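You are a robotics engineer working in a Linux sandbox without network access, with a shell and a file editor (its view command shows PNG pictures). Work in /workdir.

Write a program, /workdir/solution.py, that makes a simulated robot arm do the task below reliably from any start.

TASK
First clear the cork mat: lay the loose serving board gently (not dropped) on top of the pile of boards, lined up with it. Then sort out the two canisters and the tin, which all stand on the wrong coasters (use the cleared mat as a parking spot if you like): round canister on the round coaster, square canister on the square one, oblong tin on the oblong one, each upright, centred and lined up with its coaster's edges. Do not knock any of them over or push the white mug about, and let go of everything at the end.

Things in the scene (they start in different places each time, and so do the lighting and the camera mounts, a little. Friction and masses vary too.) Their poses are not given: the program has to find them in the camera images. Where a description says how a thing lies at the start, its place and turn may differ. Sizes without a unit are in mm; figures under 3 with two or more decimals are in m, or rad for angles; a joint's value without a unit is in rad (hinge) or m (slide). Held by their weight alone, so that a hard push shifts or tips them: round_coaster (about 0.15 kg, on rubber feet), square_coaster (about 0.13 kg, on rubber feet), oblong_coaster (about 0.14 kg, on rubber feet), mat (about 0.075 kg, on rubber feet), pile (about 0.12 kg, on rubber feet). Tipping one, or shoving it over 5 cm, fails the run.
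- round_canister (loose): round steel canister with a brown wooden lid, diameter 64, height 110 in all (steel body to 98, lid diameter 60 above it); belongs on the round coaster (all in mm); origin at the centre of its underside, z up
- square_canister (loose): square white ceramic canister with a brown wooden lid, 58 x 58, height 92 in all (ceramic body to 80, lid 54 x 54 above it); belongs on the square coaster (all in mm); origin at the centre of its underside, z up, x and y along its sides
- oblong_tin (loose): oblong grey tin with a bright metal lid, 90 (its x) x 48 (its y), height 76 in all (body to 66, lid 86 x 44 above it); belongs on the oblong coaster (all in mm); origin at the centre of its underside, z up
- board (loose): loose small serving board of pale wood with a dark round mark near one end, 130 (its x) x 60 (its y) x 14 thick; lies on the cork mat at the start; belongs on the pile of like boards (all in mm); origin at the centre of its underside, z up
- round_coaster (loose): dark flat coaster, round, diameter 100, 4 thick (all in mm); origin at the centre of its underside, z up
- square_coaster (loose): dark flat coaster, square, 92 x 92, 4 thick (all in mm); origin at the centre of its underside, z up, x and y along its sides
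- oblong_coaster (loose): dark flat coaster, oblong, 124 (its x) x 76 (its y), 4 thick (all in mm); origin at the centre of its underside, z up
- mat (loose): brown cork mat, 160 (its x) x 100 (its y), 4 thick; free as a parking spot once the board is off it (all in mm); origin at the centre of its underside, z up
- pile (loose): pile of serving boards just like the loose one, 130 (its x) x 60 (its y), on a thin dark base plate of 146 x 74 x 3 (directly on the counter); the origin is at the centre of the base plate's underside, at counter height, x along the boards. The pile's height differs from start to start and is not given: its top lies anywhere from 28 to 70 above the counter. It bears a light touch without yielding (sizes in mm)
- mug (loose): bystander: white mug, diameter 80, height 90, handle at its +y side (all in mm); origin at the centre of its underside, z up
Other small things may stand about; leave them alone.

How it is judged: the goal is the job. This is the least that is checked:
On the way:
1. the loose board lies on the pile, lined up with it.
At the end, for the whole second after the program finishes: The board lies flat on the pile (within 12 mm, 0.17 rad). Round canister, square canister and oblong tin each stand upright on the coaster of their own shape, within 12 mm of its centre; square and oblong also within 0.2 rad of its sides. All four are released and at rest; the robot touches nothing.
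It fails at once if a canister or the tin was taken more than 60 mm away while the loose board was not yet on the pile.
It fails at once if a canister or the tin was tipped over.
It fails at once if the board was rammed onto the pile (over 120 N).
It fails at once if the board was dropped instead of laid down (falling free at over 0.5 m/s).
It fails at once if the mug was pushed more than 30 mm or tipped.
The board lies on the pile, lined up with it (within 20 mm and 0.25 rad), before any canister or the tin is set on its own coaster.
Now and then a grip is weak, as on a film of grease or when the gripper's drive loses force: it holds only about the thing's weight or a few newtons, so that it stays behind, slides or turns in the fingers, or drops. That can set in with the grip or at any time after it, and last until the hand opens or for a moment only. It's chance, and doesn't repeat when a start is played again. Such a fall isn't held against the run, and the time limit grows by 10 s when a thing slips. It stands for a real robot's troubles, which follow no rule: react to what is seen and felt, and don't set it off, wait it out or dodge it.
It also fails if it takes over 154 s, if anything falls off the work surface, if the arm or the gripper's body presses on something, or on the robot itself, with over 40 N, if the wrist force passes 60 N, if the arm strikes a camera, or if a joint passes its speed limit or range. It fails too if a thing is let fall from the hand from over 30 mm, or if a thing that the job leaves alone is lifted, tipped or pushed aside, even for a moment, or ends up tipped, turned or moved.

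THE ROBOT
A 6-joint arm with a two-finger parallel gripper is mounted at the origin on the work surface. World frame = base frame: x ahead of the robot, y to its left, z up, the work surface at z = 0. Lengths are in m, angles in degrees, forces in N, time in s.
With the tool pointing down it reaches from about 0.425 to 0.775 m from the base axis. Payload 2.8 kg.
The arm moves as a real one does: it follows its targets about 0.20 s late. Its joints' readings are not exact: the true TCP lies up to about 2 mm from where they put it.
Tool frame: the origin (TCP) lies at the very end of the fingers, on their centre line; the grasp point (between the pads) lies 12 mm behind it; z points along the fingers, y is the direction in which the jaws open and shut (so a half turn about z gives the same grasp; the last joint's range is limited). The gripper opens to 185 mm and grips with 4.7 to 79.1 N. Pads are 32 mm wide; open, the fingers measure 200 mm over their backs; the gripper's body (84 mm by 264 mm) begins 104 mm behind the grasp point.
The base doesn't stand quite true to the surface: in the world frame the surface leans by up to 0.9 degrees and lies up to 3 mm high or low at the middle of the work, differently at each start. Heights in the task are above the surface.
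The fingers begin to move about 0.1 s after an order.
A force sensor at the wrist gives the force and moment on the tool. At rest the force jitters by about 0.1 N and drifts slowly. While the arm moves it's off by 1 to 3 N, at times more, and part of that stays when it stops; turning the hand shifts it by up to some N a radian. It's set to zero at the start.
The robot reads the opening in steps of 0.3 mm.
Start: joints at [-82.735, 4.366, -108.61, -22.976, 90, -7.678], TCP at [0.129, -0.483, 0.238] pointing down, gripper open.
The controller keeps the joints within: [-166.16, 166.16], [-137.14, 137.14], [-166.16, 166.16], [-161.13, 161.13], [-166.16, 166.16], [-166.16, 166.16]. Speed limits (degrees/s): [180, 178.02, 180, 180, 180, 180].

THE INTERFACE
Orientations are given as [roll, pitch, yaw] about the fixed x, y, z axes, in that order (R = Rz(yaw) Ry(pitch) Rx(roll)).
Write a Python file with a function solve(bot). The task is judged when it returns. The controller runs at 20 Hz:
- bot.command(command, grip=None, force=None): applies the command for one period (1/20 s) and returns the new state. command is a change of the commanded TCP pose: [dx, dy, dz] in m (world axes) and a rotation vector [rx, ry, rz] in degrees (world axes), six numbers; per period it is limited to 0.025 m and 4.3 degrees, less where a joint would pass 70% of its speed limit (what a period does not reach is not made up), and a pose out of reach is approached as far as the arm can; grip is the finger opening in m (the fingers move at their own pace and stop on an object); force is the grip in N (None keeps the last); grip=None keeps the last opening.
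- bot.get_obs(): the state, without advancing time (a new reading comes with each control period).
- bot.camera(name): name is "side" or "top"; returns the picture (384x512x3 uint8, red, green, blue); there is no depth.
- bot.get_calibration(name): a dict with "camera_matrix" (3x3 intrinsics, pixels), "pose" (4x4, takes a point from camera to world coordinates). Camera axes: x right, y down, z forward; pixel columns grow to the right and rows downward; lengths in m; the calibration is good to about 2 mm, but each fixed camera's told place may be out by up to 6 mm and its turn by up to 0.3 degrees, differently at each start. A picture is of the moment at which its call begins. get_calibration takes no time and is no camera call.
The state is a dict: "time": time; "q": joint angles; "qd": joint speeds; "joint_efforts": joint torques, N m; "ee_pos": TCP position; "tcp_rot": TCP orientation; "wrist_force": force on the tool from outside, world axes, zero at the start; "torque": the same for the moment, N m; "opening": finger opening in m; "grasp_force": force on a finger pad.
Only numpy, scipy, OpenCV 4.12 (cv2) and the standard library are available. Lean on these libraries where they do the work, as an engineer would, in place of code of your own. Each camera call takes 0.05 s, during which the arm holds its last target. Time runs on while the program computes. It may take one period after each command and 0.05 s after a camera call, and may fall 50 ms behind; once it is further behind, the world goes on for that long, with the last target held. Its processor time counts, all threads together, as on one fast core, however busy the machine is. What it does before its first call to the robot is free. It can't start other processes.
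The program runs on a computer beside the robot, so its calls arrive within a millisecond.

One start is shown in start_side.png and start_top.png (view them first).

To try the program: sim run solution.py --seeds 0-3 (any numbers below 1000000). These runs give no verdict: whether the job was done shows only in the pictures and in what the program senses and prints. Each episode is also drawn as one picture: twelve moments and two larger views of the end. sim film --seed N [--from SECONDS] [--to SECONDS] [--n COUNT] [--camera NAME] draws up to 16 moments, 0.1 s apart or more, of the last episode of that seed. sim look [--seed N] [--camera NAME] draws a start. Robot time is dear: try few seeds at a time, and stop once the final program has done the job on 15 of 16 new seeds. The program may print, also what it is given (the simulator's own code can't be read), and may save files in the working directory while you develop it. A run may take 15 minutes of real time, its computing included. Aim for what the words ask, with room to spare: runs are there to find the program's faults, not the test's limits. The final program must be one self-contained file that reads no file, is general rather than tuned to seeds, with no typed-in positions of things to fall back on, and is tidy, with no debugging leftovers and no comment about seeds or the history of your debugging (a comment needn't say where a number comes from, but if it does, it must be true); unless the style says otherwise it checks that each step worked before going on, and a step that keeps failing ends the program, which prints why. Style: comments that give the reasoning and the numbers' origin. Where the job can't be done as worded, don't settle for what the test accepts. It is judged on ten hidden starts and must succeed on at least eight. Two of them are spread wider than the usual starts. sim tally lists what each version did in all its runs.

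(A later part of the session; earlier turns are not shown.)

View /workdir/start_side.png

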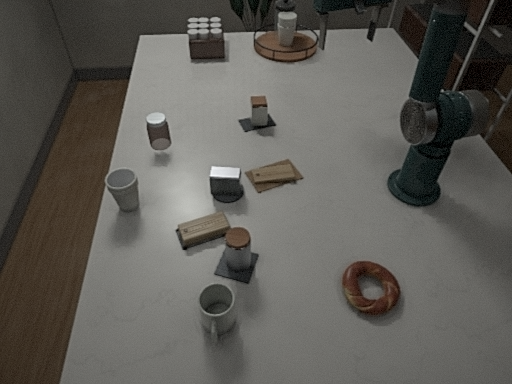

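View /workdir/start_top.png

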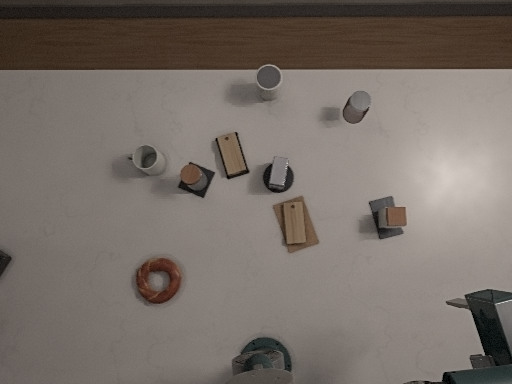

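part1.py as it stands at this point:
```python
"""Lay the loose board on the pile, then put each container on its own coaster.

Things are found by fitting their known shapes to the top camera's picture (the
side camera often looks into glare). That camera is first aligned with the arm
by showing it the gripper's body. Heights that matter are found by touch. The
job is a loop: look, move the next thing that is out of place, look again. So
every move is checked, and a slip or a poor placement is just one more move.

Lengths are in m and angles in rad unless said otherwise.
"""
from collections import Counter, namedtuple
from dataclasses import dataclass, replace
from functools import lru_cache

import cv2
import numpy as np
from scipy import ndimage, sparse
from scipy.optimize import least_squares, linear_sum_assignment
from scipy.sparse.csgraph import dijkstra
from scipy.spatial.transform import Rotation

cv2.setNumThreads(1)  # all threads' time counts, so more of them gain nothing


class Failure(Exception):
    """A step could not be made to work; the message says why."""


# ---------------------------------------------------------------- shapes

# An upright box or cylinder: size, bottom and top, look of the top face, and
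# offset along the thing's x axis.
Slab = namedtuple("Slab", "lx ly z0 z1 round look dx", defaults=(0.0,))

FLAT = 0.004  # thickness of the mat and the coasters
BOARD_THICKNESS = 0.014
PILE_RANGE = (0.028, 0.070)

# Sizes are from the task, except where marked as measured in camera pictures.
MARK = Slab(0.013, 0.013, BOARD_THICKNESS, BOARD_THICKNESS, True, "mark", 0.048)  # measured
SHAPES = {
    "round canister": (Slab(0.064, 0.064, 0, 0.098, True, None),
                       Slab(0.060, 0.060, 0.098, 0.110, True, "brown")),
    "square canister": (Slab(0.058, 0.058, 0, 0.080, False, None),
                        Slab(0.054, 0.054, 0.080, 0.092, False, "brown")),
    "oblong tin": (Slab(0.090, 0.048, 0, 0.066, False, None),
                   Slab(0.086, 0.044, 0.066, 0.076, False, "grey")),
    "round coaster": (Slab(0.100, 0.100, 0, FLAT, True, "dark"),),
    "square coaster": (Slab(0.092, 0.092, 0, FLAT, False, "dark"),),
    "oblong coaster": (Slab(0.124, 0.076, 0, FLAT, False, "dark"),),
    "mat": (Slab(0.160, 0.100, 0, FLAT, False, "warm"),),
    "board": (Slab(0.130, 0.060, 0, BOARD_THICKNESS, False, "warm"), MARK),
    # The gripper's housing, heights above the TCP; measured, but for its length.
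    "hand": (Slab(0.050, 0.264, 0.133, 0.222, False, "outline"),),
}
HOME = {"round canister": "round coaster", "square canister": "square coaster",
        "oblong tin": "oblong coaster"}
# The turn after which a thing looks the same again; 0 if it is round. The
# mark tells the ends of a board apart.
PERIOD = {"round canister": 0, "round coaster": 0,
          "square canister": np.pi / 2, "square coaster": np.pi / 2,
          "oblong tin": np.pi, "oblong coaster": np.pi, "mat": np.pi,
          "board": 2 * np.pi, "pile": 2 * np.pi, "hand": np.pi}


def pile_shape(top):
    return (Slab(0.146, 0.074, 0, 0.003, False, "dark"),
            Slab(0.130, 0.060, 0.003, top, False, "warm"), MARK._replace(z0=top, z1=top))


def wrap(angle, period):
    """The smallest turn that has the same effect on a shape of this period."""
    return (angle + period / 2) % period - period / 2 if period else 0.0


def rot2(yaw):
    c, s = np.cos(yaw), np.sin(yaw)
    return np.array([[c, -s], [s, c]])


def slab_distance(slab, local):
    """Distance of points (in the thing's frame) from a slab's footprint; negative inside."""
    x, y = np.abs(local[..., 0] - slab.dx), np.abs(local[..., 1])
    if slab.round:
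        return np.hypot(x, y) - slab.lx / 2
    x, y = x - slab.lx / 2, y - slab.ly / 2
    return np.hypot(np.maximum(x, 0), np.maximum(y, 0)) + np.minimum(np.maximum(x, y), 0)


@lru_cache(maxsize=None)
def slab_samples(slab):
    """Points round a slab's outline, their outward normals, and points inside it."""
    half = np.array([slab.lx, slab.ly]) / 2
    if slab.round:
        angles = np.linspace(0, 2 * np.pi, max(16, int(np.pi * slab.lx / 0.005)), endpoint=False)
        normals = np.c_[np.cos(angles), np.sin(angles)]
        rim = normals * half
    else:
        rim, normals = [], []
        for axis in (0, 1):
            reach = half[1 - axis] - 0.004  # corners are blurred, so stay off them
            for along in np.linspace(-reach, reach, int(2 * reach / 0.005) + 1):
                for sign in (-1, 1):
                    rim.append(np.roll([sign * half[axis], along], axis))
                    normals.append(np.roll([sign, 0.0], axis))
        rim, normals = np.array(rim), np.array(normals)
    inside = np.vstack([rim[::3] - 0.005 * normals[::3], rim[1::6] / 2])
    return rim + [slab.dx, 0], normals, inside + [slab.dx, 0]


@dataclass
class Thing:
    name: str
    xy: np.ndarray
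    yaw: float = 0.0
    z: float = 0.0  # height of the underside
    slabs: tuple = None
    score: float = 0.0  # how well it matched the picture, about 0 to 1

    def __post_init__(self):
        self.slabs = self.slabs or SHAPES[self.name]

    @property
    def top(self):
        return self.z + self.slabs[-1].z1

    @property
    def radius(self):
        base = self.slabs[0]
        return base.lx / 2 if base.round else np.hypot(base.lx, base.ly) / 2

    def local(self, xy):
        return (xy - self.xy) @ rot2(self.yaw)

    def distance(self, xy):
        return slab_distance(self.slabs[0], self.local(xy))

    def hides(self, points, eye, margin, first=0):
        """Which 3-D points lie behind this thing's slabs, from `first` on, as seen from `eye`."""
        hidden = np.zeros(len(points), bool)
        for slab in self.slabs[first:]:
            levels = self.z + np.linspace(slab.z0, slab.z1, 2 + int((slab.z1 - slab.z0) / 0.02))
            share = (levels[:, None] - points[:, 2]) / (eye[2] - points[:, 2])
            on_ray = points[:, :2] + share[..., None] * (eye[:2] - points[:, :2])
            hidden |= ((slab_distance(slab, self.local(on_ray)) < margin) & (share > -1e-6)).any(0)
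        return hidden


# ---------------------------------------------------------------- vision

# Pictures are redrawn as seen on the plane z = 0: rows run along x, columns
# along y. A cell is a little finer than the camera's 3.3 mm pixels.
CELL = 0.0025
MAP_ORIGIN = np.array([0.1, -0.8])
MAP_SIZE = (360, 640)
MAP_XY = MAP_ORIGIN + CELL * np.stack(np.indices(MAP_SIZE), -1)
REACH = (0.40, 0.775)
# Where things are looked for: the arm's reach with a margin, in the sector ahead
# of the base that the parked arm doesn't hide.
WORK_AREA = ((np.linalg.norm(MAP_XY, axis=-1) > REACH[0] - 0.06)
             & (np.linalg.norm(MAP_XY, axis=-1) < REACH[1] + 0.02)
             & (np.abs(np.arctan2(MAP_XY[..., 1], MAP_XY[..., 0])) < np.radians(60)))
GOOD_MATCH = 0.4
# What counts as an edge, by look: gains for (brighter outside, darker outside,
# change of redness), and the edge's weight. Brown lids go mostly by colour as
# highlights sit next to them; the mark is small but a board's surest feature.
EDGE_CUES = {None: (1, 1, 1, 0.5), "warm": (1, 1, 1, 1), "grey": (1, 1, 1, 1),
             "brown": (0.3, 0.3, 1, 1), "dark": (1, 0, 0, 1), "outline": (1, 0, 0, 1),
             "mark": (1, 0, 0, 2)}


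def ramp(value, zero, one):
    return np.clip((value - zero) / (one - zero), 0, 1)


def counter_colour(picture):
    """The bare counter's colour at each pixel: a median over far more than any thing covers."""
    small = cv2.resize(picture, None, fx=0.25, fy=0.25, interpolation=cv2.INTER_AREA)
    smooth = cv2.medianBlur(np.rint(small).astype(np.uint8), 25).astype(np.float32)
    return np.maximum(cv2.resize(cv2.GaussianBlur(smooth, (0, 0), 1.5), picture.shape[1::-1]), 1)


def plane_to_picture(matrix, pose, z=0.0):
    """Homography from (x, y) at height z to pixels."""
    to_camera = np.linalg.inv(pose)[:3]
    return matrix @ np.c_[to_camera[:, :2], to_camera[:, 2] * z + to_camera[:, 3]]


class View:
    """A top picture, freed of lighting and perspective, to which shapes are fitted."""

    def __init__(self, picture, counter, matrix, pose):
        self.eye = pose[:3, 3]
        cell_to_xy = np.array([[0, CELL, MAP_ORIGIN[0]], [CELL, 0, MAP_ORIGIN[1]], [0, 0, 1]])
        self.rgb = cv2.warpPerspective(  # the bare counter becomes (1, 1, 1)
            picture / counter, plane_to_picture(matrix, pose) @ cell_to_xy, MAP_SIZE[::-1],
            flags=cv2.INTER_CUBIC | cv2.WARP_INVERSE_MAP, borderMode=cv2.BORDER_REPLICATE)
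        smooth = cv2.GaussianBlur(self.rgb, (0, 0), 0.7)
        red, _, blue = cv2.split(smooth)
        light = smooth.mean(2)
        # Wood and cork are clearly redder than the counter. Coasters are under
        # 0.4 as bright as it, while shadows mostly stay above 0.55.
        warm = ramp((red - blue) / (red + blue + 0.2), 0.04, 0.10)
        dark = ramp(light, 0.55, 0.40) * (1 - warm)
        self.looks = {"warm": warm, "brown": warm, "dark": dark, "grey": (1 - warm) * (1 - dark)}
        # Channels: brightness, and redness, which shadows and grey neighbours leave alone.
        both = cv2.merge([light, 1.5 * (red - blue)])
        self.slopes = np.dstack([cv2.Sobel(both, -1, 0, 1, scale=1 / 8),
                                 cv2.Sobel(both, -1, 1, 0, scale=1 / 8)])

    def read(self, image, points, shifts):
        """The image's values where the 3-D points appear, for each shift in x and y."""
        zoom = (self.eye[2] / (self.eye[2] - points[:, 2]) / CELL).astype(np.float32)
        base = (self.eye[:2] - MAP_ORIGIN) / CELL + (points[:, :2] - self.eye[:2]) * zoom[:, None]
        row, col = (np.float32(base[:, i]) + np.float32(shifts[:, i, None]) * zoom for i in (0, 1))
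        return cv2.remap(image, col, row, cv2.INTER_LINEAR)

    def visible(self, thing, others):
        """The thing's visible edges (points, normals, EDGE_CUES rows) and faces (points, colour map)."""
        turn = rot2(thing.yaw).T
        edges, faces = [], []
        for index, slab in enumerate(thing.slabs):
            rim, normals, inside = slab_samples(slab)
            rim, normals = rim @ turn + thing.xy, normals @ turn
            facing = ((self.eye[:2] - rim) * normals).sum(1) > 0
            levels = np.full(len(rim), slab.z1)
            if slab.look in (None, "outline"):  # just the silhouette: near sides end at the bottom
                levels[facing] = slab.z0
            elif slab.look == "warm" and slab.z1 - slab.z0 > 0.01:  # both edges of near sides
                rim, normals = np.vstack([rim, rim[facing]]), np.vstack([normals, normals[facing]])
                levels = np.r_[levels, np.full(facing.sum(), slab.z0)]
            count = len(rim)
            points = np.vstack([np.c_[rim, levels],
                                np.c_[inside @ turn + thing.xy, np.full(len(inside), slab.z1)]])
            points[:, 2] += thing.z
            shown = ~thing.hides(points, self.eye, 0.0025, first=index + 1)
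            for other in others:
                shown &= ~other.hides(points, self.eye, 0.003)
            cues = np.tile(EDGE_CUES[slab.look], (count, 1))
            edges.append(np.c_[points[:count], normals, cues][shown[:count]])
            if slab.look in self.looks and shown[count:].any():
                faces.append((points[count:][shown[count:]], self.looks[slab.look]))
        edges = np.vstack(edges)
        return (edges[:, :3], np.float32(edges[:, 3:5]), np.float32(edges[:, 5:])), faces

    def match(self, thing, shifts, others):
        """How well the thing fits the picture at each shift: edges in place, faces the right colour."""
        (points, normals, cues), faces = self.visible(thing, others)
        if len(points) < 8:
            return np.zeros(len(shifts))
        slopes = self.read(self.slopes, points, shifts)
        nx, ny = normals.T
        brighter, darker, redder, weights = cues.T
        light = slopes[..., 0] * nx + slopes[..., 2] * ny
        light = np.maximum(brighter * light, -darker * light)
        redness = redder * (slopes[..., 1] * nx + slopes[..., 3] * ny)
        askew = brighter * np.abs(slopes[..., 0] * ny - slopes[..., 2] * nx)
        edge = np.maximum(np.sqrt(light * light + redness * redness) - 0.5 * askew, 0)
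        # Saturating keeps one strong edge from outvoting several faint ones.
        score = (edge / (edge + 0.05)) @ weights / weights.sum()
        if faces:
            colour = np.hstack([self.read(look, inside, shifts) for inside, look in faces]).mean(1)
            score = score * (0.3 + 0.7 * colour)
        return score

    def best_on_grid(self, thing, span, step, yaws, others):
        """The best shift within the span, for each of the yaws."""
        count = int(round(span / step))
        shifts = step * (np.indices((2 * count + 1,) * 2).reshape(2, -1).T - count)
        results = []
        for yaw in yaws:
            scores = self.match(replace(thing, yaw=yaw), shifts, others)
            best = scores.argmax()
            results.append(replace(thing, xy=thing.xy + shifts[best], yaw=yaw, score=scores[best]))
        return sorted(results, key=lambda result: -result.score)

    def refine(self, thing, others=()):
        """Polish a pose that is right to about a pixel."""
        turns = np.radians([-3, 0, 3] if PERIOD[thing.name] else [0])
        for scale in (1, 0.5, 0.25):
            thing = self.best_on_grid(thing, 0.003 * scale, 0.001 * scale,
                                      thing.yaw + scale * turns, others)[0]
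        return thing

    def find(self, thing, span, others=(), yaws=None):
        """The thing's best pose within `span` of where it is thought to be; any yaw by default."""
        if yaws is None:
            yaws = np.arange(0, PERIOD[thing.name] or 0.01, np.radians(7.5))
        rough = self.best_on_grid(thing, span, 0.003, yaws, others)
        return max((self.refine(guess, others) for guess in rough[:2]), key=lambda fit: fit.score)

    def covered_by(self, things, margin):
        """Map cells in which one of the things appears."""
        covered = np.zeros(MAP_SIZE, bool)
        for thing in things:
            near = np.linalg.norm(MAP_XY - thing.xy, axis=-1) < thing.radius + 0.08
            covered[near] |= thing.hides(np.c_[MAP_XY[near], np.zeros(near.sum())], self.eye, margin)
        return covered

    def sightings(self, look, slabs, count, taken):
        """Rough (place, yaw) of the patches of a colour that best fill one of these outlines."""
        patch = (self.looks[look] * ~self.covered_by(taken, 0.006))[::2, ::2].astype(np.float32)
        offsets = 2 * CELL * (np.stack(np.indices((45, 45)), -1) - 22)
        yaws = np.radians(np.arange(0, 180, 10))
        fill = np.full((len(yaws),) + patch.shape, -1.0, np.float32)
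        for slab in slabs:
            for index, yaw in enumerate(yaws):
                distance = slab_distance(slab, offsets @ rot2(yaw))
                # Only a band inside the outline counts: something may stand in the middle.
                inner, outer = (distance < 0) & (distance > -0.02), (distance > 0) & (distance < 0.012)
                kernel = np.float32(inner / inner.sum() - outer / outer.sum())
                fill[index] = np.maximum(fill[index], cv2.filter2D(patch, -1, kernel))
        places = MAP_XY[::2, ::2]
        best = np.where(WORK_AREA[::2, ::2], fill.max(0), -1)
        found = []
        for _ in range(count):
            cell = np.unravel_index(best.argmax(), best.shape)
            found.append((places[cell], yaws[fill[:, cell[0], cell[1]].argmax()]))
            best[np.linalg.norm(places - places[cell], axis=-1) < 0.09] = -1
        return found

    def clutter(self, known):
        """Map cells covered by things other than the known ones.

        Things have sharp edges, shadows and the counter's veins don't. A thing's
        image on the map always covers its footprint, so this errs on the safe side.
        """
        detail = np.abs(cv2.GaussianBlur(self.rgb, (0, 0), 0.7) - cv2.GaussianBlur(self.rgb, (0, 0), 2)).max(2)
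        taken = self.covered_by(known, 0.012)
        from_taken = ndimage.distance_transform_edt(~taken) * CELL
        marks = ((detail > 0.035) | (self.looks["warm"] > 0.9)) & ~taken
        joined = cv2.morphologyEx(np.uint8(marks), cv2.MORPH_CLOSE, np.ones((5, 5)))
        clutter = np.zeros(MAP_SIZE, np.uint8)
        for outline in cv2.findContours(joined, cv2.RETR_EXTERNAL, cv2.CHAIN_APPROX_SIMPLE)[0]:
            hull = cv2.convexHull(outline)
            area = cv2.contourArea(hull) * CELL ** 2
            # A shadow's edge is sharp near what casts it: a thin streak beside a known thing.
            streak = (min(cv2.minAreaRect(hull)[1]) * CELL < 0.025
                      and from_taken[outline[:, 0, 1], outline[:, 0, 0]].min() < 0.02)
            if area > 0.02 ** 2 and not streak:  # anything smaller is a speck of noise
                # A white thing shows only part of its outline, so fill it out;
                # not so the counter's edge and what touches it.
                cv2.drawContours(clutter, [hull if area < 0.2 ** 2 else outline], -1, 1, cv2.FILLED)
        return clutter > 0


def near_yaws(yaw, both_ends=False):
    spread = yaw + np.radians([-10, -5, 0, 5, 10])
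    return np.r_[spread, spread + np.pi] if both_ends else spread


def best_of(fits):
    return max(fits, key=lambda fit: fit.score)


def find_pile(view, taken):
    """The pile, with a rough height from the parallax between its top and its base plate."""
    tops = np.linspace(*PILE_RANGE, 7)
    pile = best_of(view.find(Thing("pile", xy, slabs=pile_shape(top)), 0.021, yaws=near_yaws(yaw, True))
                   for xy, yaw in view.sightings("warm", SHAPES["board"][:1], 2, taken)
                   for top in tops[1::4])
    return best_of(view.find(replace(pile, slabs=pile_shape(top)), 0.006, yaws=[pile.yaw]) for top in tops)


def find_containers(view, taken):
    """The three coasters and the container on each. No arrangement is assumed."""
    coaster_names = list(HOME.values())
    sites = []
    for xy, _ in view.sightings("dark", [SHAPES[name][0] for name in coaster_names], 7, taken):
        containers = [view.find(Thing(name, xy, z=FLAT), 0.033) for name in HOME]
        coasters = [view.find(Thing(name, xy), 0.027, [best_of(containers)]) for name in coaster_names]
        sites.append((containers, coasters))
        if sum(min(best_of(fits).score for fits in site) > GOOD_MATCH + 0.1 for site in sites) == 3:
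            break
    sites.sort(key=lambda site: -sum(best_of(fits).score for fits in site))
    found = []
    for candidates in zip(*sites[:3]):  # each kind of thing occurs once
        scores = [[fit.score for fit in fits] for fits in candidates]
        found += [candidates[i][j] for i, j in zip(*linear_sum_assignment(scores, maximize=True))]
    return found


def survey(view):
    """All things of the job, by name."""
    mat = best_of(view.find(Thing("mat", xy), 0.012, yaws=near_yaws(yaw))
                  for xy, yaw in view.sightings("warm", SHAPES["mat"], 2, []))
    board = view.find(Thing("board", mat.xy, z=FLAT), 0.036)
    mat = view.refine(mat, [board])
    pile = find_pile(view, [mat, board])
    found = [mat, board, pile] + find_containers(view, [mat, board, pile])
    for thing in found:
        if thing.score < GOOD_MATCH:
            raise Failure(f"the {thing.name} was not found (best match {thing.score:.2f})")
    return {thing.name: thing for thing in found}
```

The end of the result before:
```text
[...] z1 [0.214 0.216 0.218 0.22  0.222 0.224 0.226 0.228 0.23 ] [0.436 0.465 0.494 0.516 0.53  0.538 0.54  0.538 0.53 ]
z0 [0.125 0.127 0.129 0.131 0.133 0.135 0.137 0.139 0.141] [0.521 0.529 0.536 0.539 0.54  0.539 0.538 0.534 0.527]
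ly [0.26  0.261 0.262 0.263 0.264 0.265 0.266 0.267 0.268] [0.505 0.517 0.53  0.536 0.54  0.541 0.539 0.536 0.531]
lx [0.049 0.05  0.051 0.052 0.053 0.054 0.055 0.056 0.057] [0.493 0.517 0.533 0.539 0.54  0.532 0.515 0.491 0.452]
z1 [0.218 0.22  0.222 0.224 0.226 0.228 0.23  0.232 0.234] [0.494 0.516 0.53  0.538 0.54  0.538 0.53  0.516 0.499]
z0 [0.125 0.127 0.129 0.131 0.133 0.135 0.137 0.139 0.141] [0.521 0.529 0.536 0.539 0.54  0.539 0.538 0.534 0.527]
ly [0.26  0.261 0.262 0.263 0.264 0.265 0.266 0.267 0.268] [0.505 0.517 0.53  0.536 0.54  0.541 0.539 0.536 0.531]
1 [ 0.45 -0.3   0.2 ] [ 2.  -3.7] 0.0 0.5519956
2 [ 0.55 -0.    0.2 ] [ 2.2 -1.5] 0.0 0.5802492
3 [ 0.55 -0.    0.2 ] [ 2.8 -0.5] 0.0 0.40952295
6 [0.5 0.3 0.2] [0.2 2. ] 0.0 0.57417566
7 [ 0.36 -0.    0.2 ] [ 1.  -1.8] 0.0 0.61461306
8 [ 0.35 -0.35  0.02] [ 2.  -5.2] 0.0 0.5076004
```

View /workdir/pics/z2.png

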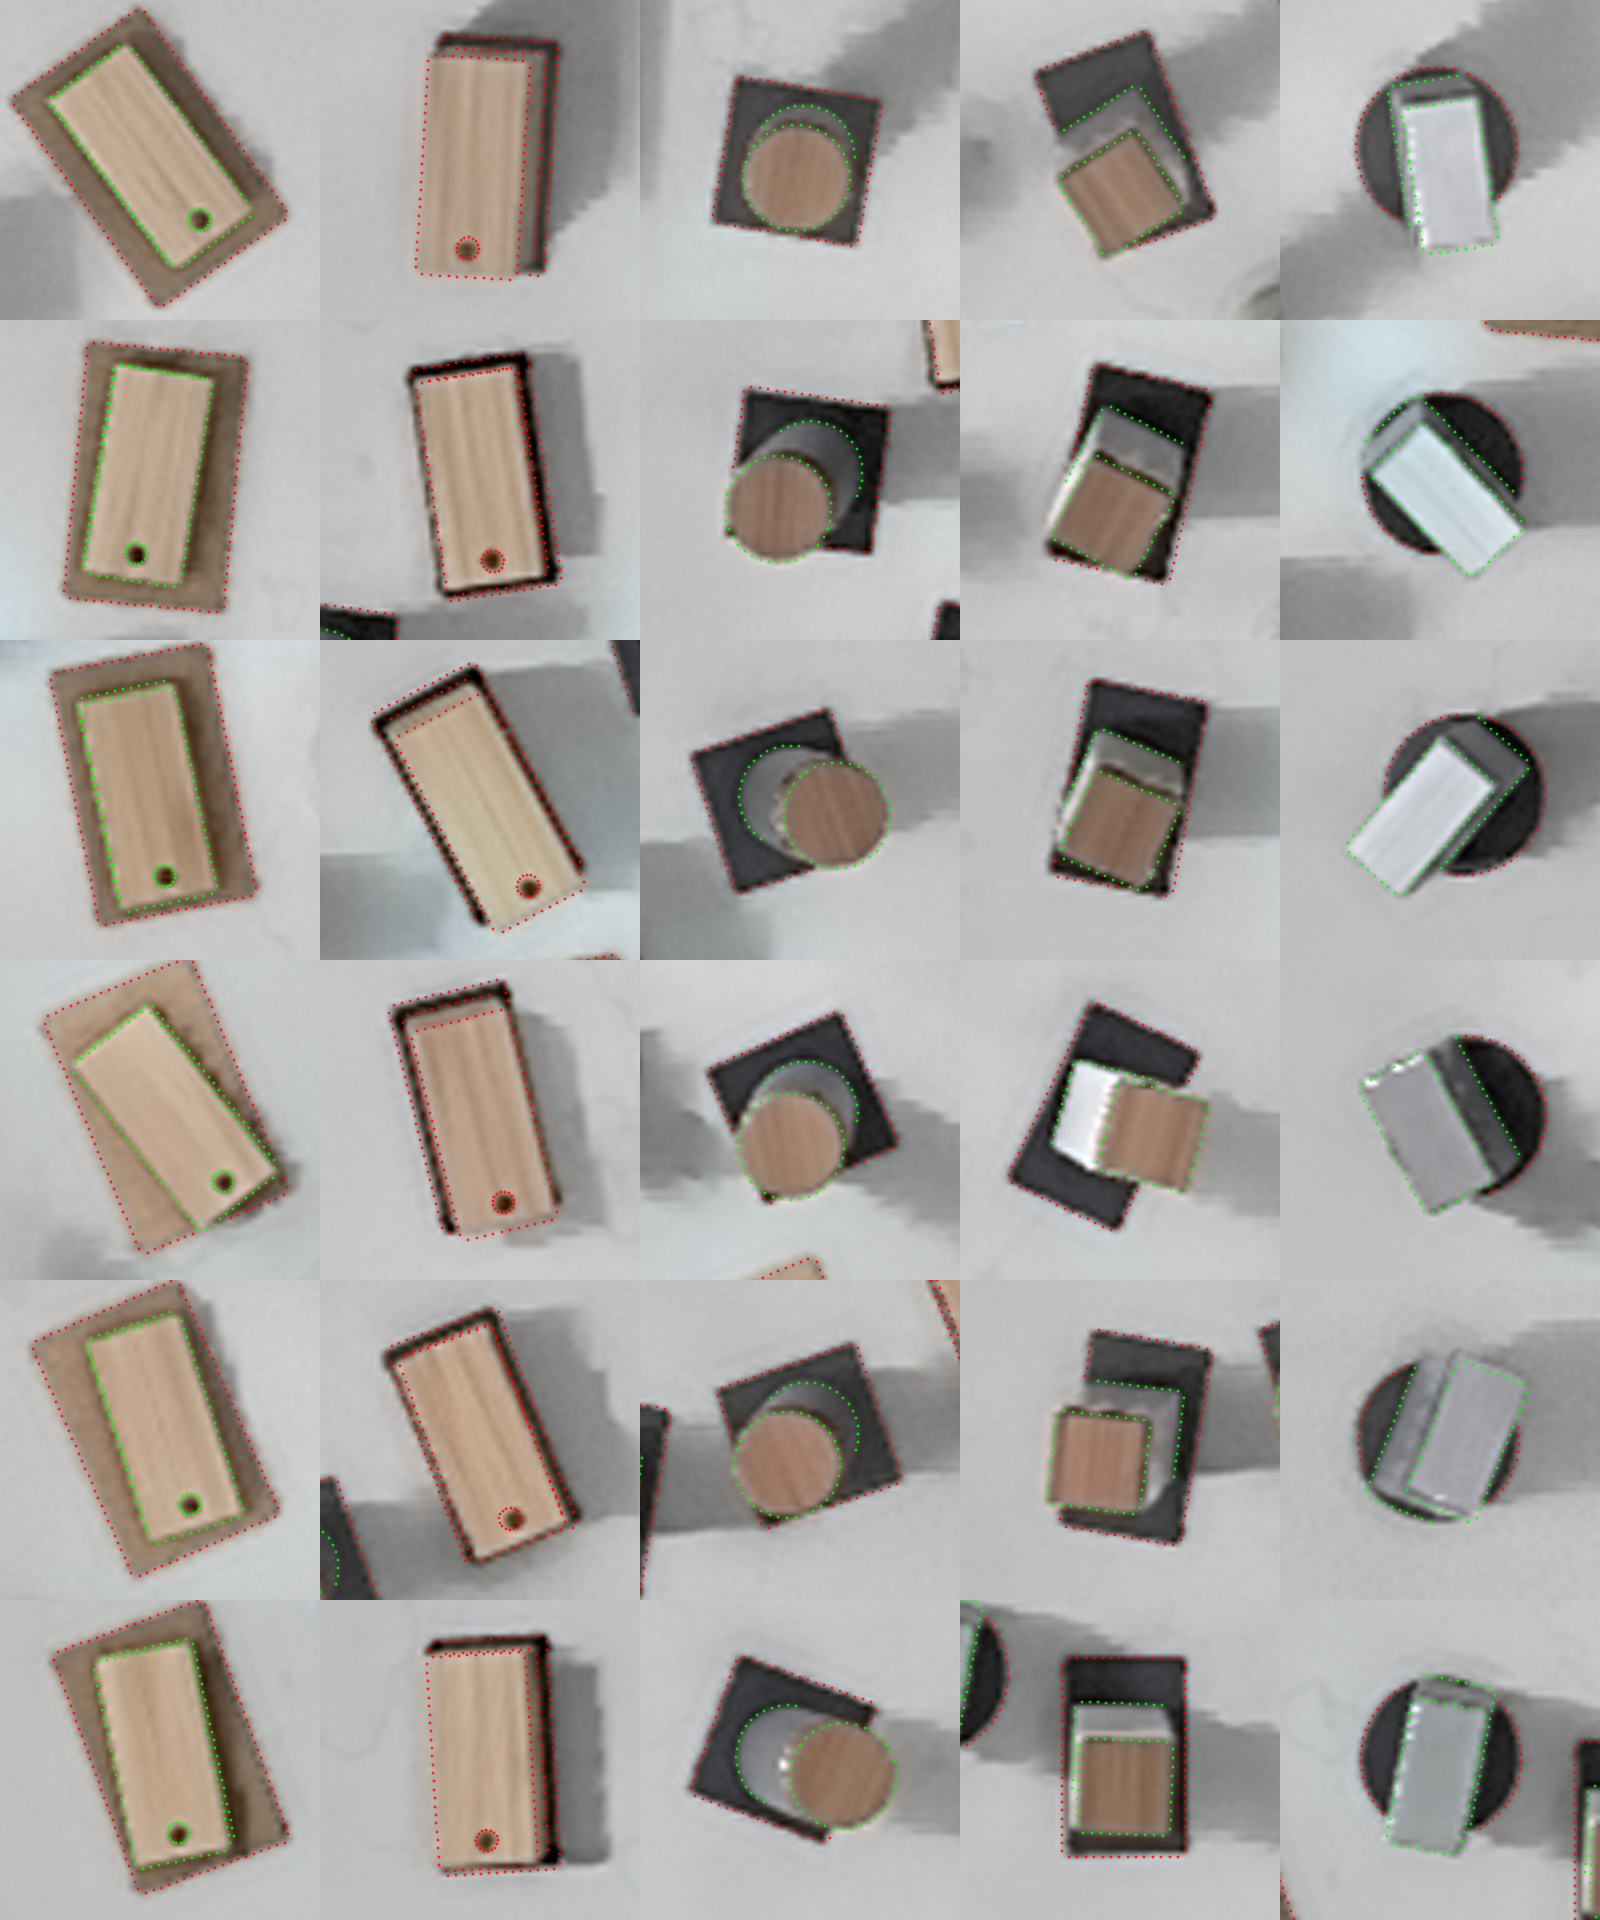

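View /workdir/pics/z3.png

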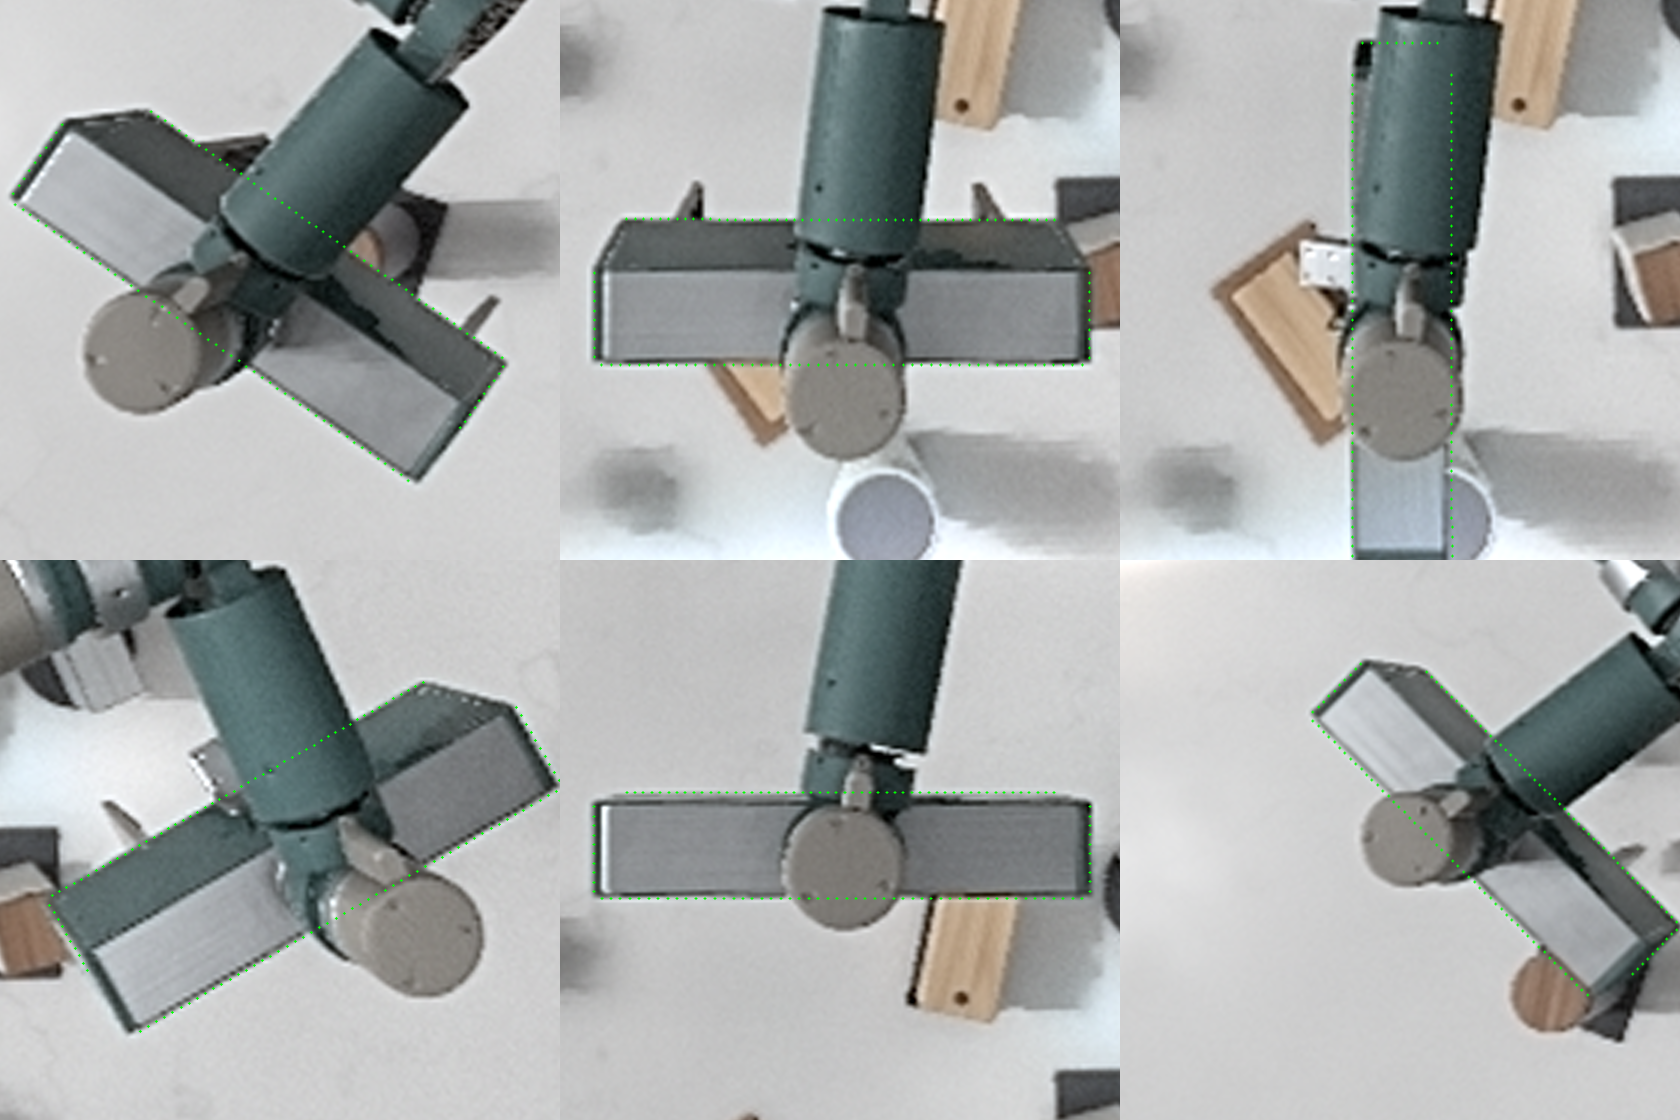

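```bash
cd /workdir; sed -i 's/Slab(0.050, 0.264, 0.133, 0.222/Slab(0.0525, 0.264, 0.133, 0.226/' part1.py
cat > part2.py <<'E'


class Camera:
    """The top camera, whose told pose can be corrected from sightings of the hand."""

    def __init__(self, bot):
        self.bot = bot
        calibration = bot.get_calibration("top")
        self.matrix = np.array(calibration["camera_matrix"])
        self.pose = np.array(calibration["pose"])

    def picture(self, frames=3):
        """The mean of a few frames, to quieten the sensor's noise."""
        return np.mean([self.bot.camera("top") for _ in range(frames)], 0, dtype=np.float32)

    def view(self, picture, counter=None):
        counter = counter_colour(picture) if counter is None else counter
        return View(picture, counter, self.matrix, self.pose)

    def align(self, true_points, seen_points):
        """Correct the pose so that points seen at `seen_points` come out at `true_points`."""
        def corrected(change):
            pose = self.pose.copy()
            pose[:3, 3] += change[:3]
            pose[:3, :3] = Rotation.from_rotvec(change[3:]).as_matrix() @ pose[:3, :3]
            return pose

        def project(points, pose):
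            rays = (np.array(points) - pose[:3, 3]) @ pose[:3, :3]
            return (rays @ self.matrix.T)[:, :2] / rays[:, 2:]

        # A few points don't fix six unknowns, so stay near the told pose: the
        # spreads are half the stated bounds, 6 mm and 0.3 degrees.
        spread = np.repeat([0.003, np.radians(0.15)], 3)
        pixels, pixel_noise = project(seen_points, self.pose), 0.4

        def misfit(change):
            return np.r_[(project(true_points, corrected(change)) - pixels).ravel() / pixel_noise,
                         change / spread]

        self.pose = corrected(least_squares(misfit, np.zeros(6), x_scale=spread).x)


# ---------------------------------------------------------------- arm

PERIOD_S = 0.05
TRAVEL_Z = 0.18  # the tallest things seen on the counter are about 0.12 high
TRAVEL_SPEED, VERTICAL_SPEED, CARRY_SPEED = 0.5, 0.2, 0.18
TURN_SPEED = np.radians(70)  # the controller allows 86 degrees/s
# Contact is stiff, about 20 N/mm, and the arm is 0.2 s late: a touch at
# 10 mm/s came close to the wrist's 60 N, so touch at half that and back off.
TOUCH_SPEED = 0.005
TOUCH_FORCE = 3.0  # well above the sensor's error in slow motion
BUMP_FORCE = 12.0  # well above its error in fast motion
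GRIP_FORCE = 20.0  # several times a container's weight, yet it slides before the wrist is overloaded


class Slip(Exception):
    """The grip on the load is failing or gone."""


class Bump(Exception):
    """The hand or its load met something on the way."""


class Arm:
    """Moves the downward-pointing hand. A pose is (x, y, z, yaw)."""

    def __init__(self, bot):
        self.bot = bot
        self.state = bot.get_obs()
        self.target = np.r_[self.state["ee_pos"], np.radians(self.state["tcp_rot"][2])]
        self.rest_force = np.array(self.state["wrist_force"])
        self.held_width = None  # the opening on the load while one is held

    @property
    def pose(self):
        yaw = self.target[3] + wrap(np.radians(self.state["tcp_rot"][2]) - self.target[3], 2 * np.pi)
        return np.r_[self.state["ee_pos"], yaw]

    @property
    def push(self):
        """The change in wrist force since the arm last rested; this cancels drift and load."""
        return self.state["wrist_force"] - self.rest_force

    def step(self, pose=None, **fingers):
        change = np.zeros(4) if pose is None else pose - self.target
        self.state = self.bot.command([*change[:3], 0, 0, np.degrees(change[3])], **fingers)
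        self.target = self.target + change
        if self.held_width is not None:
            if self.state["opening"] < self.held_width - 0.002:
                raise Slip("it slid in the fingers")
            if self.state["grasp_force"] < 0.4 * GRIP_FORCE:
                raise Slip("the grip lost its force")

    def wait(self, seconds):
        for _ in range(round(seconds / PERIOD_S)):
            self.step()

    def settle(self):
        """Wait until the arm is still, then take up its sag and zero the force."""
        self.wait(0.2)
        for _ in range(20):
            before = self.pose
            self.step()
            if np.abs((self.pose - before) * [1, 1, 1, 0.1]).max() < 0.0003:
                break
        self.target = self.pose
        self.rest_force = np.array(self.state["wrist_force"])

    def follow(self, poses, speed, blend=0.3):
        """Run through the poses; averaging over `blend` seconds eases starts, stops and corners."""
        path = np.vstack([self.target, poses])
        legs = np.abs(np.diff(path, axis=0))
        times = np.r_[0, np.cumsum(np.max([np.linalg.norm(legs[:, :3], axis=1) / speed,
                                           legs[:, 2] / VERTICAL_SPEED,
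                                           legs[:, 3] / TURN_SPEED], axis=0) + 1e-6)]
        ticks = np.arange(PERIOD_S, times[-1] + blend + PERIOD_S, PERIOD_S)
        windows = ticks[:, None] - np.arange(0, blend + 1e-6, PERIOD_S)
        for pose in np.transpose([np.interp(windows, times, axis).mean(1) for axis in path.T]):
            self.step(pose)
            if np.linalg.norm(self.push) > BUMP_FORCE:
                self.step(self.pose)
                raise Bump("the hand met something")

    def at_height(self, z):
        return np.r_[self.target[:2], z, self.target[3]]

    def travel(self, pose, opening=None):
        """Go up, round the base above everything, and down to the pose."""
        self.step(grip=opening)
        start, goal = (np.array([np.hypot(*p[:2]), np.arctan2(p[1], p[0]), max(p[2], TRAVEL_Z), p[3]])
                       for p in (self.target, pose))
        radius, bearing, z, yaw = np.linspace(start, goal, 20).T
        arc = np.c_[radius * np.cos(bearing), radius * np.sin(bearing), z, yaw]
        self.follow(np.vstack([arc, pose]), TRAVEL_SPEED, blend=0.4)
        self.settle()
        if np.linalg.norm(self.pose[:3] - pose[:3]) > 0.008:
            raise Failure(f"the arm cannot reach {np.round(pose[:3], 3)}")

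    def feel_down(self, slow_from, floor, force=TOUCH_FORCE):
        """Lower until contact and stop there. Returns the height, or None if nothing was met."""
        while self.pose[2] > floor:
            speed = np.clip(3 * (self.target[2] - slow_from), TOUCH_SPEED, 0.04)
            self.step(self.at_height(max(self.target[2] - speed * PERIOD_S, floor - 0.003)))
            if self.push[2] > force:
                height = self.pose[2]
                self.step(self.at_height(height + 0.0005))  # the target had run ahead
                return height
            if self.target[2] <= floor - 0.003:
                break
        return None

    def grip(self, width):
        """Close on a thing of this width, and from then on watch the grip."""
        self.step(grip=0.0, force=GRIP_FORCE)
        self.wait(0.2)
        for _ in range(30):
            before = self.state["opening"]
            self.step()
            if abs(self.state["opening"] - before) < 0.0002 and self.state["grasp_force"] > 0.8 * GRIP_FORCE:
                break
        self.held_width = self.state["opening"]
        if abs(self.held_width - width) > 0.006:
            raise Slip(f"the fingers closed to {self.held_width * 1e3:.0f} mm, not {width * 1e3:.0f}")
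        self.step()

    def release(self, opening):
        self.held_width = None
        self.step(grip=opening, force=GRIP_FORCE)
        for _ in range(30):
            self.step()
            if self.state["opening"] > opening - 0.004:
                break
        self.rest_force = np.array(self.state["wrist_force"])


# ---------------------------------------------------------------- routes

GRID = 0.01
GRID_XY = MAP_XY[::round(GRID / CELL), ::round(GRID / CELL)]
CLUTTER_HEIGHT = 0.12  # not measured at run time: the tallest seen in stereo was 0.118
CLEARANCE = 0.03  # of a load's underside; the counter's lean may use up 0.01 of it
FINGER_THICKNESS = 0.014  # at the root, with some to spare; 0.0075 at the tip
FINGER_GAP = 0.013  # between each open finger and the thing


class Obstacles:
    """What stands on the counter, as far as it matters to a load and the fingers."""

    def __init__(self, things, clutter_distance):
        self.things = things
        self.clutter_distance = clutter_distance

    def gaps(self, xy):
        """(Distance of the points from it, its height) for each obstacle."""
        cells = np.moveaxis((xy - MAP_ORIGIN) / CELL, -1, 0)
        clutter = ndimage.map_coordinates(self.clutter_distance, cells, order=1, mode="nearest")
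        return [(clutter, CLUTTER_HEIGHT)] + [(thing.distance(xy), thing.top) for thing in self.things]

    def height_near(self, xy, radius):
        """The height of the tallest obstacle within `radius` of each point."""
        return np.max([np.where(gap < radius, top, FLAT) for gap, top in self.gaps(xy)], axis=0)

    def room(self, xy, above):
        """The distance of each point from the nearest obstacle higher than `above`."""
        return np.min([gap for gap, top in self.gaps(xy) if top > above], axis=0)

    def route(self, start, goal, radius):
        """A way for a load of this radius, as points (x, y, height of its underside).

        It goes round things rather than over them where it can: a load that
        slips then falls only a little, on to the flat, and stays upright.
        """
        reach = np.linalg.norm(GRID_XY, axis=-1)
        cost = (1 + 80 * (self.height_near(GRID_XY, radius + 0.017) - FLAT)
                + ramp(self.room(GRID_XY, 0.02), radius + 0.05, radius)
                + 1000 * np.abs(reach - np.clip(reach, REACH[0], REACH[1] - 0.03))).ravel()
        index = np.arange(reach.size).reshape(reach.shape)
        pairs = [(index[1:], index[:-1], 1), (index[:, 1:], index[:, :-1], 1),
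                 (index[1:, 1:], index[:-1, :-1], 2 ** 0.5), (index[1:, :-1], index[:-1, 1:], 2 ** 0.5)]
        tail, head, weight = np.hstack([[a.ravel(), b.ravel(), length * (cost[a] + cost[b]).ravel()]
                                        for a, b, length in pairs])
        graph = sparse.csr_matrix((weight, (tail.astype(int), head.astype(int))), (reach.size,) * 2)
        first, last = (np.linalg.norm(GRID_XY - xy, axis=-1).argmin() for xy in (start, goal))
        onward = dijkstra(graph, directed=False, indices=last, return_predecessors=True)[1]
        cells = [first]
        while cells[-1] != last:
            cells.append(onward[cells[-1]])
        xy = np.vstack([start, GRID_XY.reshape(-1, 2)[cells[1:-1]], goal])
        xy = ndimage.gaussian_filter1d(xy, 1.5, axis=0, mode="nearest")
        xy[0], xy[-1] = start, goal
        # Climb 30 mm of way early, as the arm rounds corners, and at a slope of 2 at most.
        along = np.r_[0, np.cumsum(np.linalg.norm(np.diff(xy, axis=0), axis=1))]
        apart = np.maximum(np.abs(along[:, None] - along) - 0.03, 0)
        return np.c_[xy, (self.height_near(xy, radius + 0.010) - 2 * apart).max(1) + CLEARANCE]


def choose_yaws(thing, goal, obstacles):
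    """The hand's yaw for picking up and for putting down: most room, then least turning."""
    period = PERIOD[thing.name]
    width = thing.slabs[0].ly
    bearings = [np.arctan2(place.xy[1], place.xy[0]) for place in (thing, goal)]
    if period:  # across the narrow side, or either side of a square
        picks = thing.yaw + np.arange(-4 * np.pi, 4 * np.pi, min(period, np.pi))
        turns = wrap(goal.yaw - thing.yaw, period) + period * np.array([-1, 0, 1])
    else:
        picks = bearings[0] + np.radians(np.arange(-90, 91, 15))
        turns = bearings[1] - bearings[0] + np.radians([-45, 0, 45])
    finger_back = width / 2 + FINGER_GAP + FINGER_THICKNESS
    fingers = np.array([[x, y] for x in (-0.016, 0, 0.016) for y in (-finger_back, finger_back)])

    def cost(place, bearing, yaw):
        twist = abs(yaw - bearing)
        if twist > np.radians(145):  # the last joint ends at 166 degrees and is offset by up to 11
            return np.inf
        room = obstacles.room(place.xy + fingers @ rot2(yaw).T, place.top - 0.03).min()
        return twist + 200 * max(0.025 - room, 0)

    return min(((pick, pick + turn) for pick in picks for turn in turns),
               key=lambda yaws: (cost(thing, bearings[0], yaws[0]) + cost(goal, bearings[1], yaws[1])
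                                 + abs(yaws[1] - yaws[0])))


# ---------------------------------------------------------------- the job

# A placement is redone if it looks worse than half of what is allowed (12 mm, 0.17 rad).
PLACE_TOLERANCE, TURN_TOLERANCE = 0.006, 0.085
SURFACE_DOUBT = 0.010  # 3 mm of offset, 0.9 degrees over 0.3 m, and the arm's 2 mm
# The fingertips reach this far below the top of a container's body. The lid is
# 4 mm narrower, so a container that slides or stays behind shows in the opening
# before it can touch down and be dragged.
CONTAINER_BITE = 0.020
BOARD_BITE = 0.011  # leaves the fingertips 3 mm above what the board lies on
MAX_MOVES = 6  # of any one thing; two are the most that a run without mishap needs


class Job:
    def __init__(self, bot):
        self.arm = Arm(bot)
        self.camera = Camera(bot)
        self.lookout = self.arm.pose  # from the start pose the arm hides none of the work
        self.moves = Counter()
        picture = self.camera.picture()
        self.align_camera(counter_colour(picture))
        view = self.camera.view(picture)
        self.things = survey(view)
        self.clutter_distance = CELL * ndimage.distance_transform_edt(~view.clutter(self.things.values()))
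        self.measure_pile(view)

    def align_camera(self, counter):
        """Show the hand to the camera at three spots across the work area."""
        true_points, seen_points = [], []
        for radius, degrees in ((0.52, -27), (0.60, 0), (0.52, 27)):
            bearing = np.radians(degrees)
            self.arm.travel(np.r_[radius * rot2(bearing)[:, 0], TRAVEL_Z, bearing])
            x, y, z, yaw = self.arm.pose
            view = self.camera.view(self.camera.picture(1), counter)
            hand = view.find(Thing("hand", np.array([x, y]), yaw, z), 0.018, yaws=[yaw])
            if hand.score > 0.3:  # the arm hides a third of the outline
                true_points.append([x, y, hand.top])
                seen_points.append([*hand.xy, hand.top])
        if not true_points:
            raise Failure("the top camera does not see the hand where the arm says it is")
        self.camera.align(true_points, seen_points)

    def touch_top(self, thing, yaw, doubt):
        """Measure the height of a thing's top with the closed fingertips."""
        self.arm.travel(np.r_[thing.xy, thing.top + doubt + 0.008, yaw], opening=0.0)
        height = self.arm.feel_down(thing.top + doubt, thing.top - 2 * doubt - 0.02)
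        if height is None:
            raise Failure(f"the {thing.name} is not where it was seen")
        self.arm.rest_force = self.arm.rest_force  # TODO
        return height

    def measure_pile(self, view):
        """Touch the pile; its true height also sharpens its place in the picture."""
        pile = self.things["pile"]
        top = self.touch_top(pile, np.arctan2(pile.xy[1], pile.xy[0]), SURFACE_DOUBT + 0.008)
        self.arm.step(self.arm.at_height(top + 0.003))
        self.arm.wait(0.3)
        self.things["pile"] = view.find(replace(pile, slabs=pile_shape(top)), 0.006, yaws=[pile.yaw])

    def obstacles(self, load):
        return Obstacles([thing for name, thing in self.things.items() if name != load],
                         self.clutter_distance)

    def ground(self, xy):
        """The height at which a thing centred here would rest."""
        bases = [self.things[name] for name in ("pile", "mat", *HOME.values())]
        return max([base.top for base in bases if base.distance(xy) < 0], default=0.0)

    def in_place(self, name, base):
        thing, base = self.things[name], self.things[base]
        return (np.linalg.norm(thing.xy - base.xy) < PLACE_TOLERANCE
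                and abs(wrap(thing.yaw - base.yaw, PERIOD[name])) < TURN_TOLERANCE)

    def is_free(self, base, name):
        """Whether the container can go on this base with no other in its way."""
        spot, radius = self.things[base].xy, self.things[name].radius
        return all(self.things[other].distance(spot) > radius for other in HOME if other != name)

    def next_move(self):
        """(Thing, what it should go on), or None when all is in place."""
        if not self.in_place("board", "pile"):
            return "board", "pile"
        astray = [name for name in HOME if not self.in_place(name, HOME[name])]
        for name in astray:
            if self.is_free(HOME[name], name):
                return name, HOME[name]
        if not astray:
            return None

        def detour(name):
            here, mat, home = (self.things[key].xy for key in (name, "mat", HOME[name]))
            return np.linalg.norm(mat - here) + np.linalg.norm(home - mat) - np.linalg.norm(home - here)

        # They block each other in a ring: break it by parking one.
        parkable = [name for name in astray if self.is_free("mat", name)
                    and self.things["mat"].distance(self.things[name].xy) > 0]
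        if not parkable:
            raise Failure("every coaster that is needed is blocked, and so is the mat")
        return min(parkable, key=detour), "mat"

    def move(self, name, base_name):
        """Carry a thing to the middle of a base. Returns where the thing should now be."""
        arm, thing, base = self.arm, self.things[name], self.things[base_name]
        goal = replace(thing, xy=base.xy, yaw=base.yaw, z=base.top)
        if base_name == "mat":  # any yaw will do, so make half of the turn it needs anyway
            goal.yaw = thing.yaw + wrap(self.things[HOME[name]].yaw - thing.yaw, PERIOD[name]) / 2
        obstacles = self.obstacles(name)
        pick_yaw, place_yaw = choose_yaws(thing, goal, obstacles)
        width = thing.slabs[0].ly
        opening = width + 2 * FINGER_GAP

        if name == "board":  # too thin to grip by sight alone
            top = self.touch_top(thing, pick_yaw, SURFACE_DOUBT)
            arm.step(arm.at_height(top + 0.008))
            arm.wait(0.25)
            arm.release(opening)
            thing = replace(thing, z=top - BOARD_THICKNESS)
            tip = BOARD_THICKNESS - BOARD_BITE  # the fingertips' height above the underside
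            doubt = 0.004  # both heights were touched
        else:
            arm.travel(np.r_[thing.xy, thing.top + 0.025, pick_yaw], opening)
            tip = thing.slabs[0].z1 - CONTAINER_BITE
            doubt = SURFACE_DOUBT
        # The load with the fingers on it; their corners are 16 mm to either side.
        radius = max(thing.radius, np.hypot(width / 2 + FINGER_THICKNESS, 0.016))
        route = obstacles.route(thing.xy, goal.xy, radius)
        route[0, 2] = max(route[0, 2], thing.z + CLEARANCE)
        poses = np.c_[route + [0, 0, tip], np.linspace(pick_yaw, place_yaw, len(route))]

        try:
            arm.follow([np.r_[thing.xy, thing.z + tip, pick_yaw]], 0.06)
            arm.settle()
            arm.grip(width)
            arm.follow(poses[:1], 0.1)
            arm.follow(poses, CARRY_SPEED)
            arm.follow([np.r_[goal.xy, goal.z + tip + CLEARANCE, place_yaw]], VERTICAL_SPEED, blend=0.1)
            arm.settle()
            arm.follow([np.r_[goal.xy, arm.target[2], place_yaw]], 0.1, blend=0)
            arm.feel_down(goal.z + tip + doubt, goal.z + tip - doubt - 0.005, TOUCH_FORCE + 2)
            arm.wait(0.15)
        except (Slip, Bump) as trouble:
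            print(f"{arm.state['time']:.1f} s: {name}: {trouble}")
            self.give_up_load(width, tip)
        arm.release(opening)
        x, y, _, yaw = arm.pose
        return replace(thing, xy=np.array([x, y]), yaw=thing.yaw + yaw - pick_yaw)

    def give_up_load(self, width, tip):
        """Stop, and set down what is still in the hand."""
        arm = self.arm
        arm.held_width = None
        arm.settle()
        if arm.state["opening"] > width - 0.01:
            ground = self.ground(arm.pose[:2])
            arm.feel_down(ground + tip + 0.03, ground + tip - SURFACE_DOUBT, 1.5)

    def look_for(self, expected):
        """Get out of the camera's way and find the thing just handled, and the bases, afresh."""
        self.arm.travel(self.lookout)
        view = self.camera.view(self.camera.picture())
        guess = replace(expected, z=self.ground(expected.xy))
        found = view.find(guess, 0.012, yaws=near_yaws(guess.yaw) if PERIOD[guess.name] else None)
        if found.score < GOOD_MATCH:
            found = view.find(guess, 0.09)
            found = view.find(replace(found, z=self.ground(found.xy)), 0.009)
        if found.score < GOOD_MATCH:
            raise Failure(f"the {found.name} is not to be seen standing near where it was let go")
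        self.things[found.name] = found
        loose = [self.things[name] for name in ("board", *HOME)]
        for name in ("mat", *HOME.values()):
            base = self.things[name]
            above = [thing for thing in loose if np.linalg.norm(thing.xy - base.xy) < 0.15]
            seen = view.find(base, 0.009, above, yaws=[base.yaw])
            if seen.score > GOOD_MATCH:
                self.things[name] = seen

    def run(self):
        while move := self.next_move():
            name, base = move
            self.moves[name] += 1
            if self.moves[name] > MAX_MOVES:
                raise Failure(f"the {name} is not in place after {MAX_MOVES} moves")
            self.look_for(self.move(name, base))
            thing, base = self.things[name], self.things[base]
            print(f"{self.arm.state['time']:.1f} s: {name} seen "
                  f"{np.linalg.norm(thing.xy - base.xy) * 1e3:.1f} mm and "
                  f"{wrap(thing.yaw - base.yaw, PERIOD[name]):.2f} rad off the {base.name}")


def solve(bot):
    try:
        Job(bot).run()
        print("done: all four things were seen in place")
    except (Failure, Bump) as reason:
        print(f"stopped: {reason}")
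E
cat > devtail.py <<'E'


import pickle as _pk, time as _tm
_solve=solve
_EV=[]
def _wrap(cls,n,fmt):
    f=getattr(cls,n)
    def g(self,*a,**k):
        r=f(self,*a,**k); fmt(self,a,r); return r
    setattr(cls,n,g)
np.set_printoptions(precision=1,suppress=True,linewidth=200)
_wrap(Camera,'align',lambda s,a,r:print('  hand',((np.array(a[1])-a[0])[:,:2]*1e3).ravel()))
_wrap(Job,'touch_top',lambda s,a,r:print('  t=%.1f touch %s est %.1f got %.1f'%(s.arm.state['time'],a[0].name,a[0].top*1e3,r*1e3)))
def _lk(s,a,r):
    t=s.things[a[0].name]; _EV.append((s.arm.state['time'],a[0].name,dict((k,v.__dict__.copy()) for k,v in s.things.items()),s.camera.pose,a[0].__dict__.copy()))
    print('  score %.2f seen-hand'%t.score,(t.xy-a[0].xy)*1e3)
_wrap(Job,'look_for',_lk)
_wrap(Obstacles,'route',lambda s,a,r:print('  route len %.2f maxz %.3f'%(np.linalg.norm(np.diff(r[:,:2],axis=0),axis=1).sum(),r[:,2].max())))
class _Bot:
    def __init__(s,b): s.b=b;s.log=[];s.pics=[];s.t=0
    def command(s,c,**k):
        o=s.b.command(c,**k);s.t=o['time'];s.log.append((c,k,o));return o
    def camera(s,n):
        p=s.b.camera(n);s.pics.append((s.t,n,p));return p
    def get_obs(s): return s.b.get_obs()
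    def get_calibration(s,n): return s.b.get_calibration(n)
def solve(bot):
    b=_Bot(bot); _EV.clear()
    try: _solve(b)
    finally:
        fn='/workdir/logs/%d.pkl'%(_tm.time_ns()//1000%10**11)
        _pk.dump(dict(log=b.log,pics=b.pics,ev=_EV,cal=bot.get_calibration('top')),open(fn,'wb'));print(fn)
E
mkdir -p logs; sed -i '/# TODO/d' part2.py; cat part1.py part2.py > solution.py; cat solution.py devtail.py > dev.py; time sim run dev.py --seeds 0-1
```

```text
seed 0: ran (92.32 s, 0.72 s of it while the program computed)
  peaks (forces smoothed over 0.04 s; joint_speed as a share of its limit): {'wrist_N': 47.06, 'joint_speed': 0.35}
  printed:
      hand [5.5 1.3 6.2 1.8 5.7 4.3]
      t=11.7 touch pile est 70.0 got 70.9
      t=17.4 touch board est 18.0 got 20.9
      route len 0.29 maxz 0.101
    19.7 s: board: the grip lost its force
      score 0.73 seen-hand [2.7 2.3]
    24.2 s: board seen 273.6 mm and -0.82 rad off the pile
      t=29.3 touch board est 18.0 got 20.9
      route len 0.28 maxz 0.101
      score 0.59 seen-hand [-0.8 -4. ]
    41.1 s: board seen 3.5 mm and 0.03 rad off the pile
      route len 0.23 maxz 0.034
      score 0.40 seen-hand [-53.   21.2]
    54.3 s: square canister seen 57.8 mm and 0.07 rad off the mat
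      route len 0.33 maxz 0.034
      score 0.68 seen-hand [ 0.8 -1.3]
    68.6 s: oblong tin seen 0.8 mm and -0.04 rad off the oblong coaster
      route len 0.61 maxz 0.034
      score 0.58 seen-hand [ 0.2 -1.5]
    85.9 s: round canister seen 1.9 mm and 0.00 rad off the round coaster
      route len 0.45 maxz 0.034
    89.7 s: square canister: the hand met something
    stopped: the hand met something
    /workdir/logs/18987355200.pkl
seed 1: ran (46.33 s, 0.53 s of it while the program computed)
  peaks (forces smoothed over 0.04 s; joint_speed as a share of its limit): {'wrist_N': 9.36, 'joint_speed': 0.43}
  printed:
      hand [-3.5  8.3 -3.8  8.3 -3.5  8.3]
      t=14.0 touch pile est 56.0 got 46.1
      t=19.6 touch board est 18.0 got 19.4
      route len 0.23 maxz 0.076
      score 0.62 seen-hand [0.2 0.3]
    30.8 s: board seen 1.5 mm and 0.01 rad off the pile
      route len 0.24 maxz 0.034
    stopped: the round canister is not to be seen standing near where it was let go
    /workdir/logs/18896748467.pkl
seed 0 drawn, picture: /workdir/pics/film_15_0.png
seed 1 drawn, picture: /workdir/pics/film_15_1.png
2 run

real	2m57.144s
user	0m0.070s
sys	0m0.012s
```

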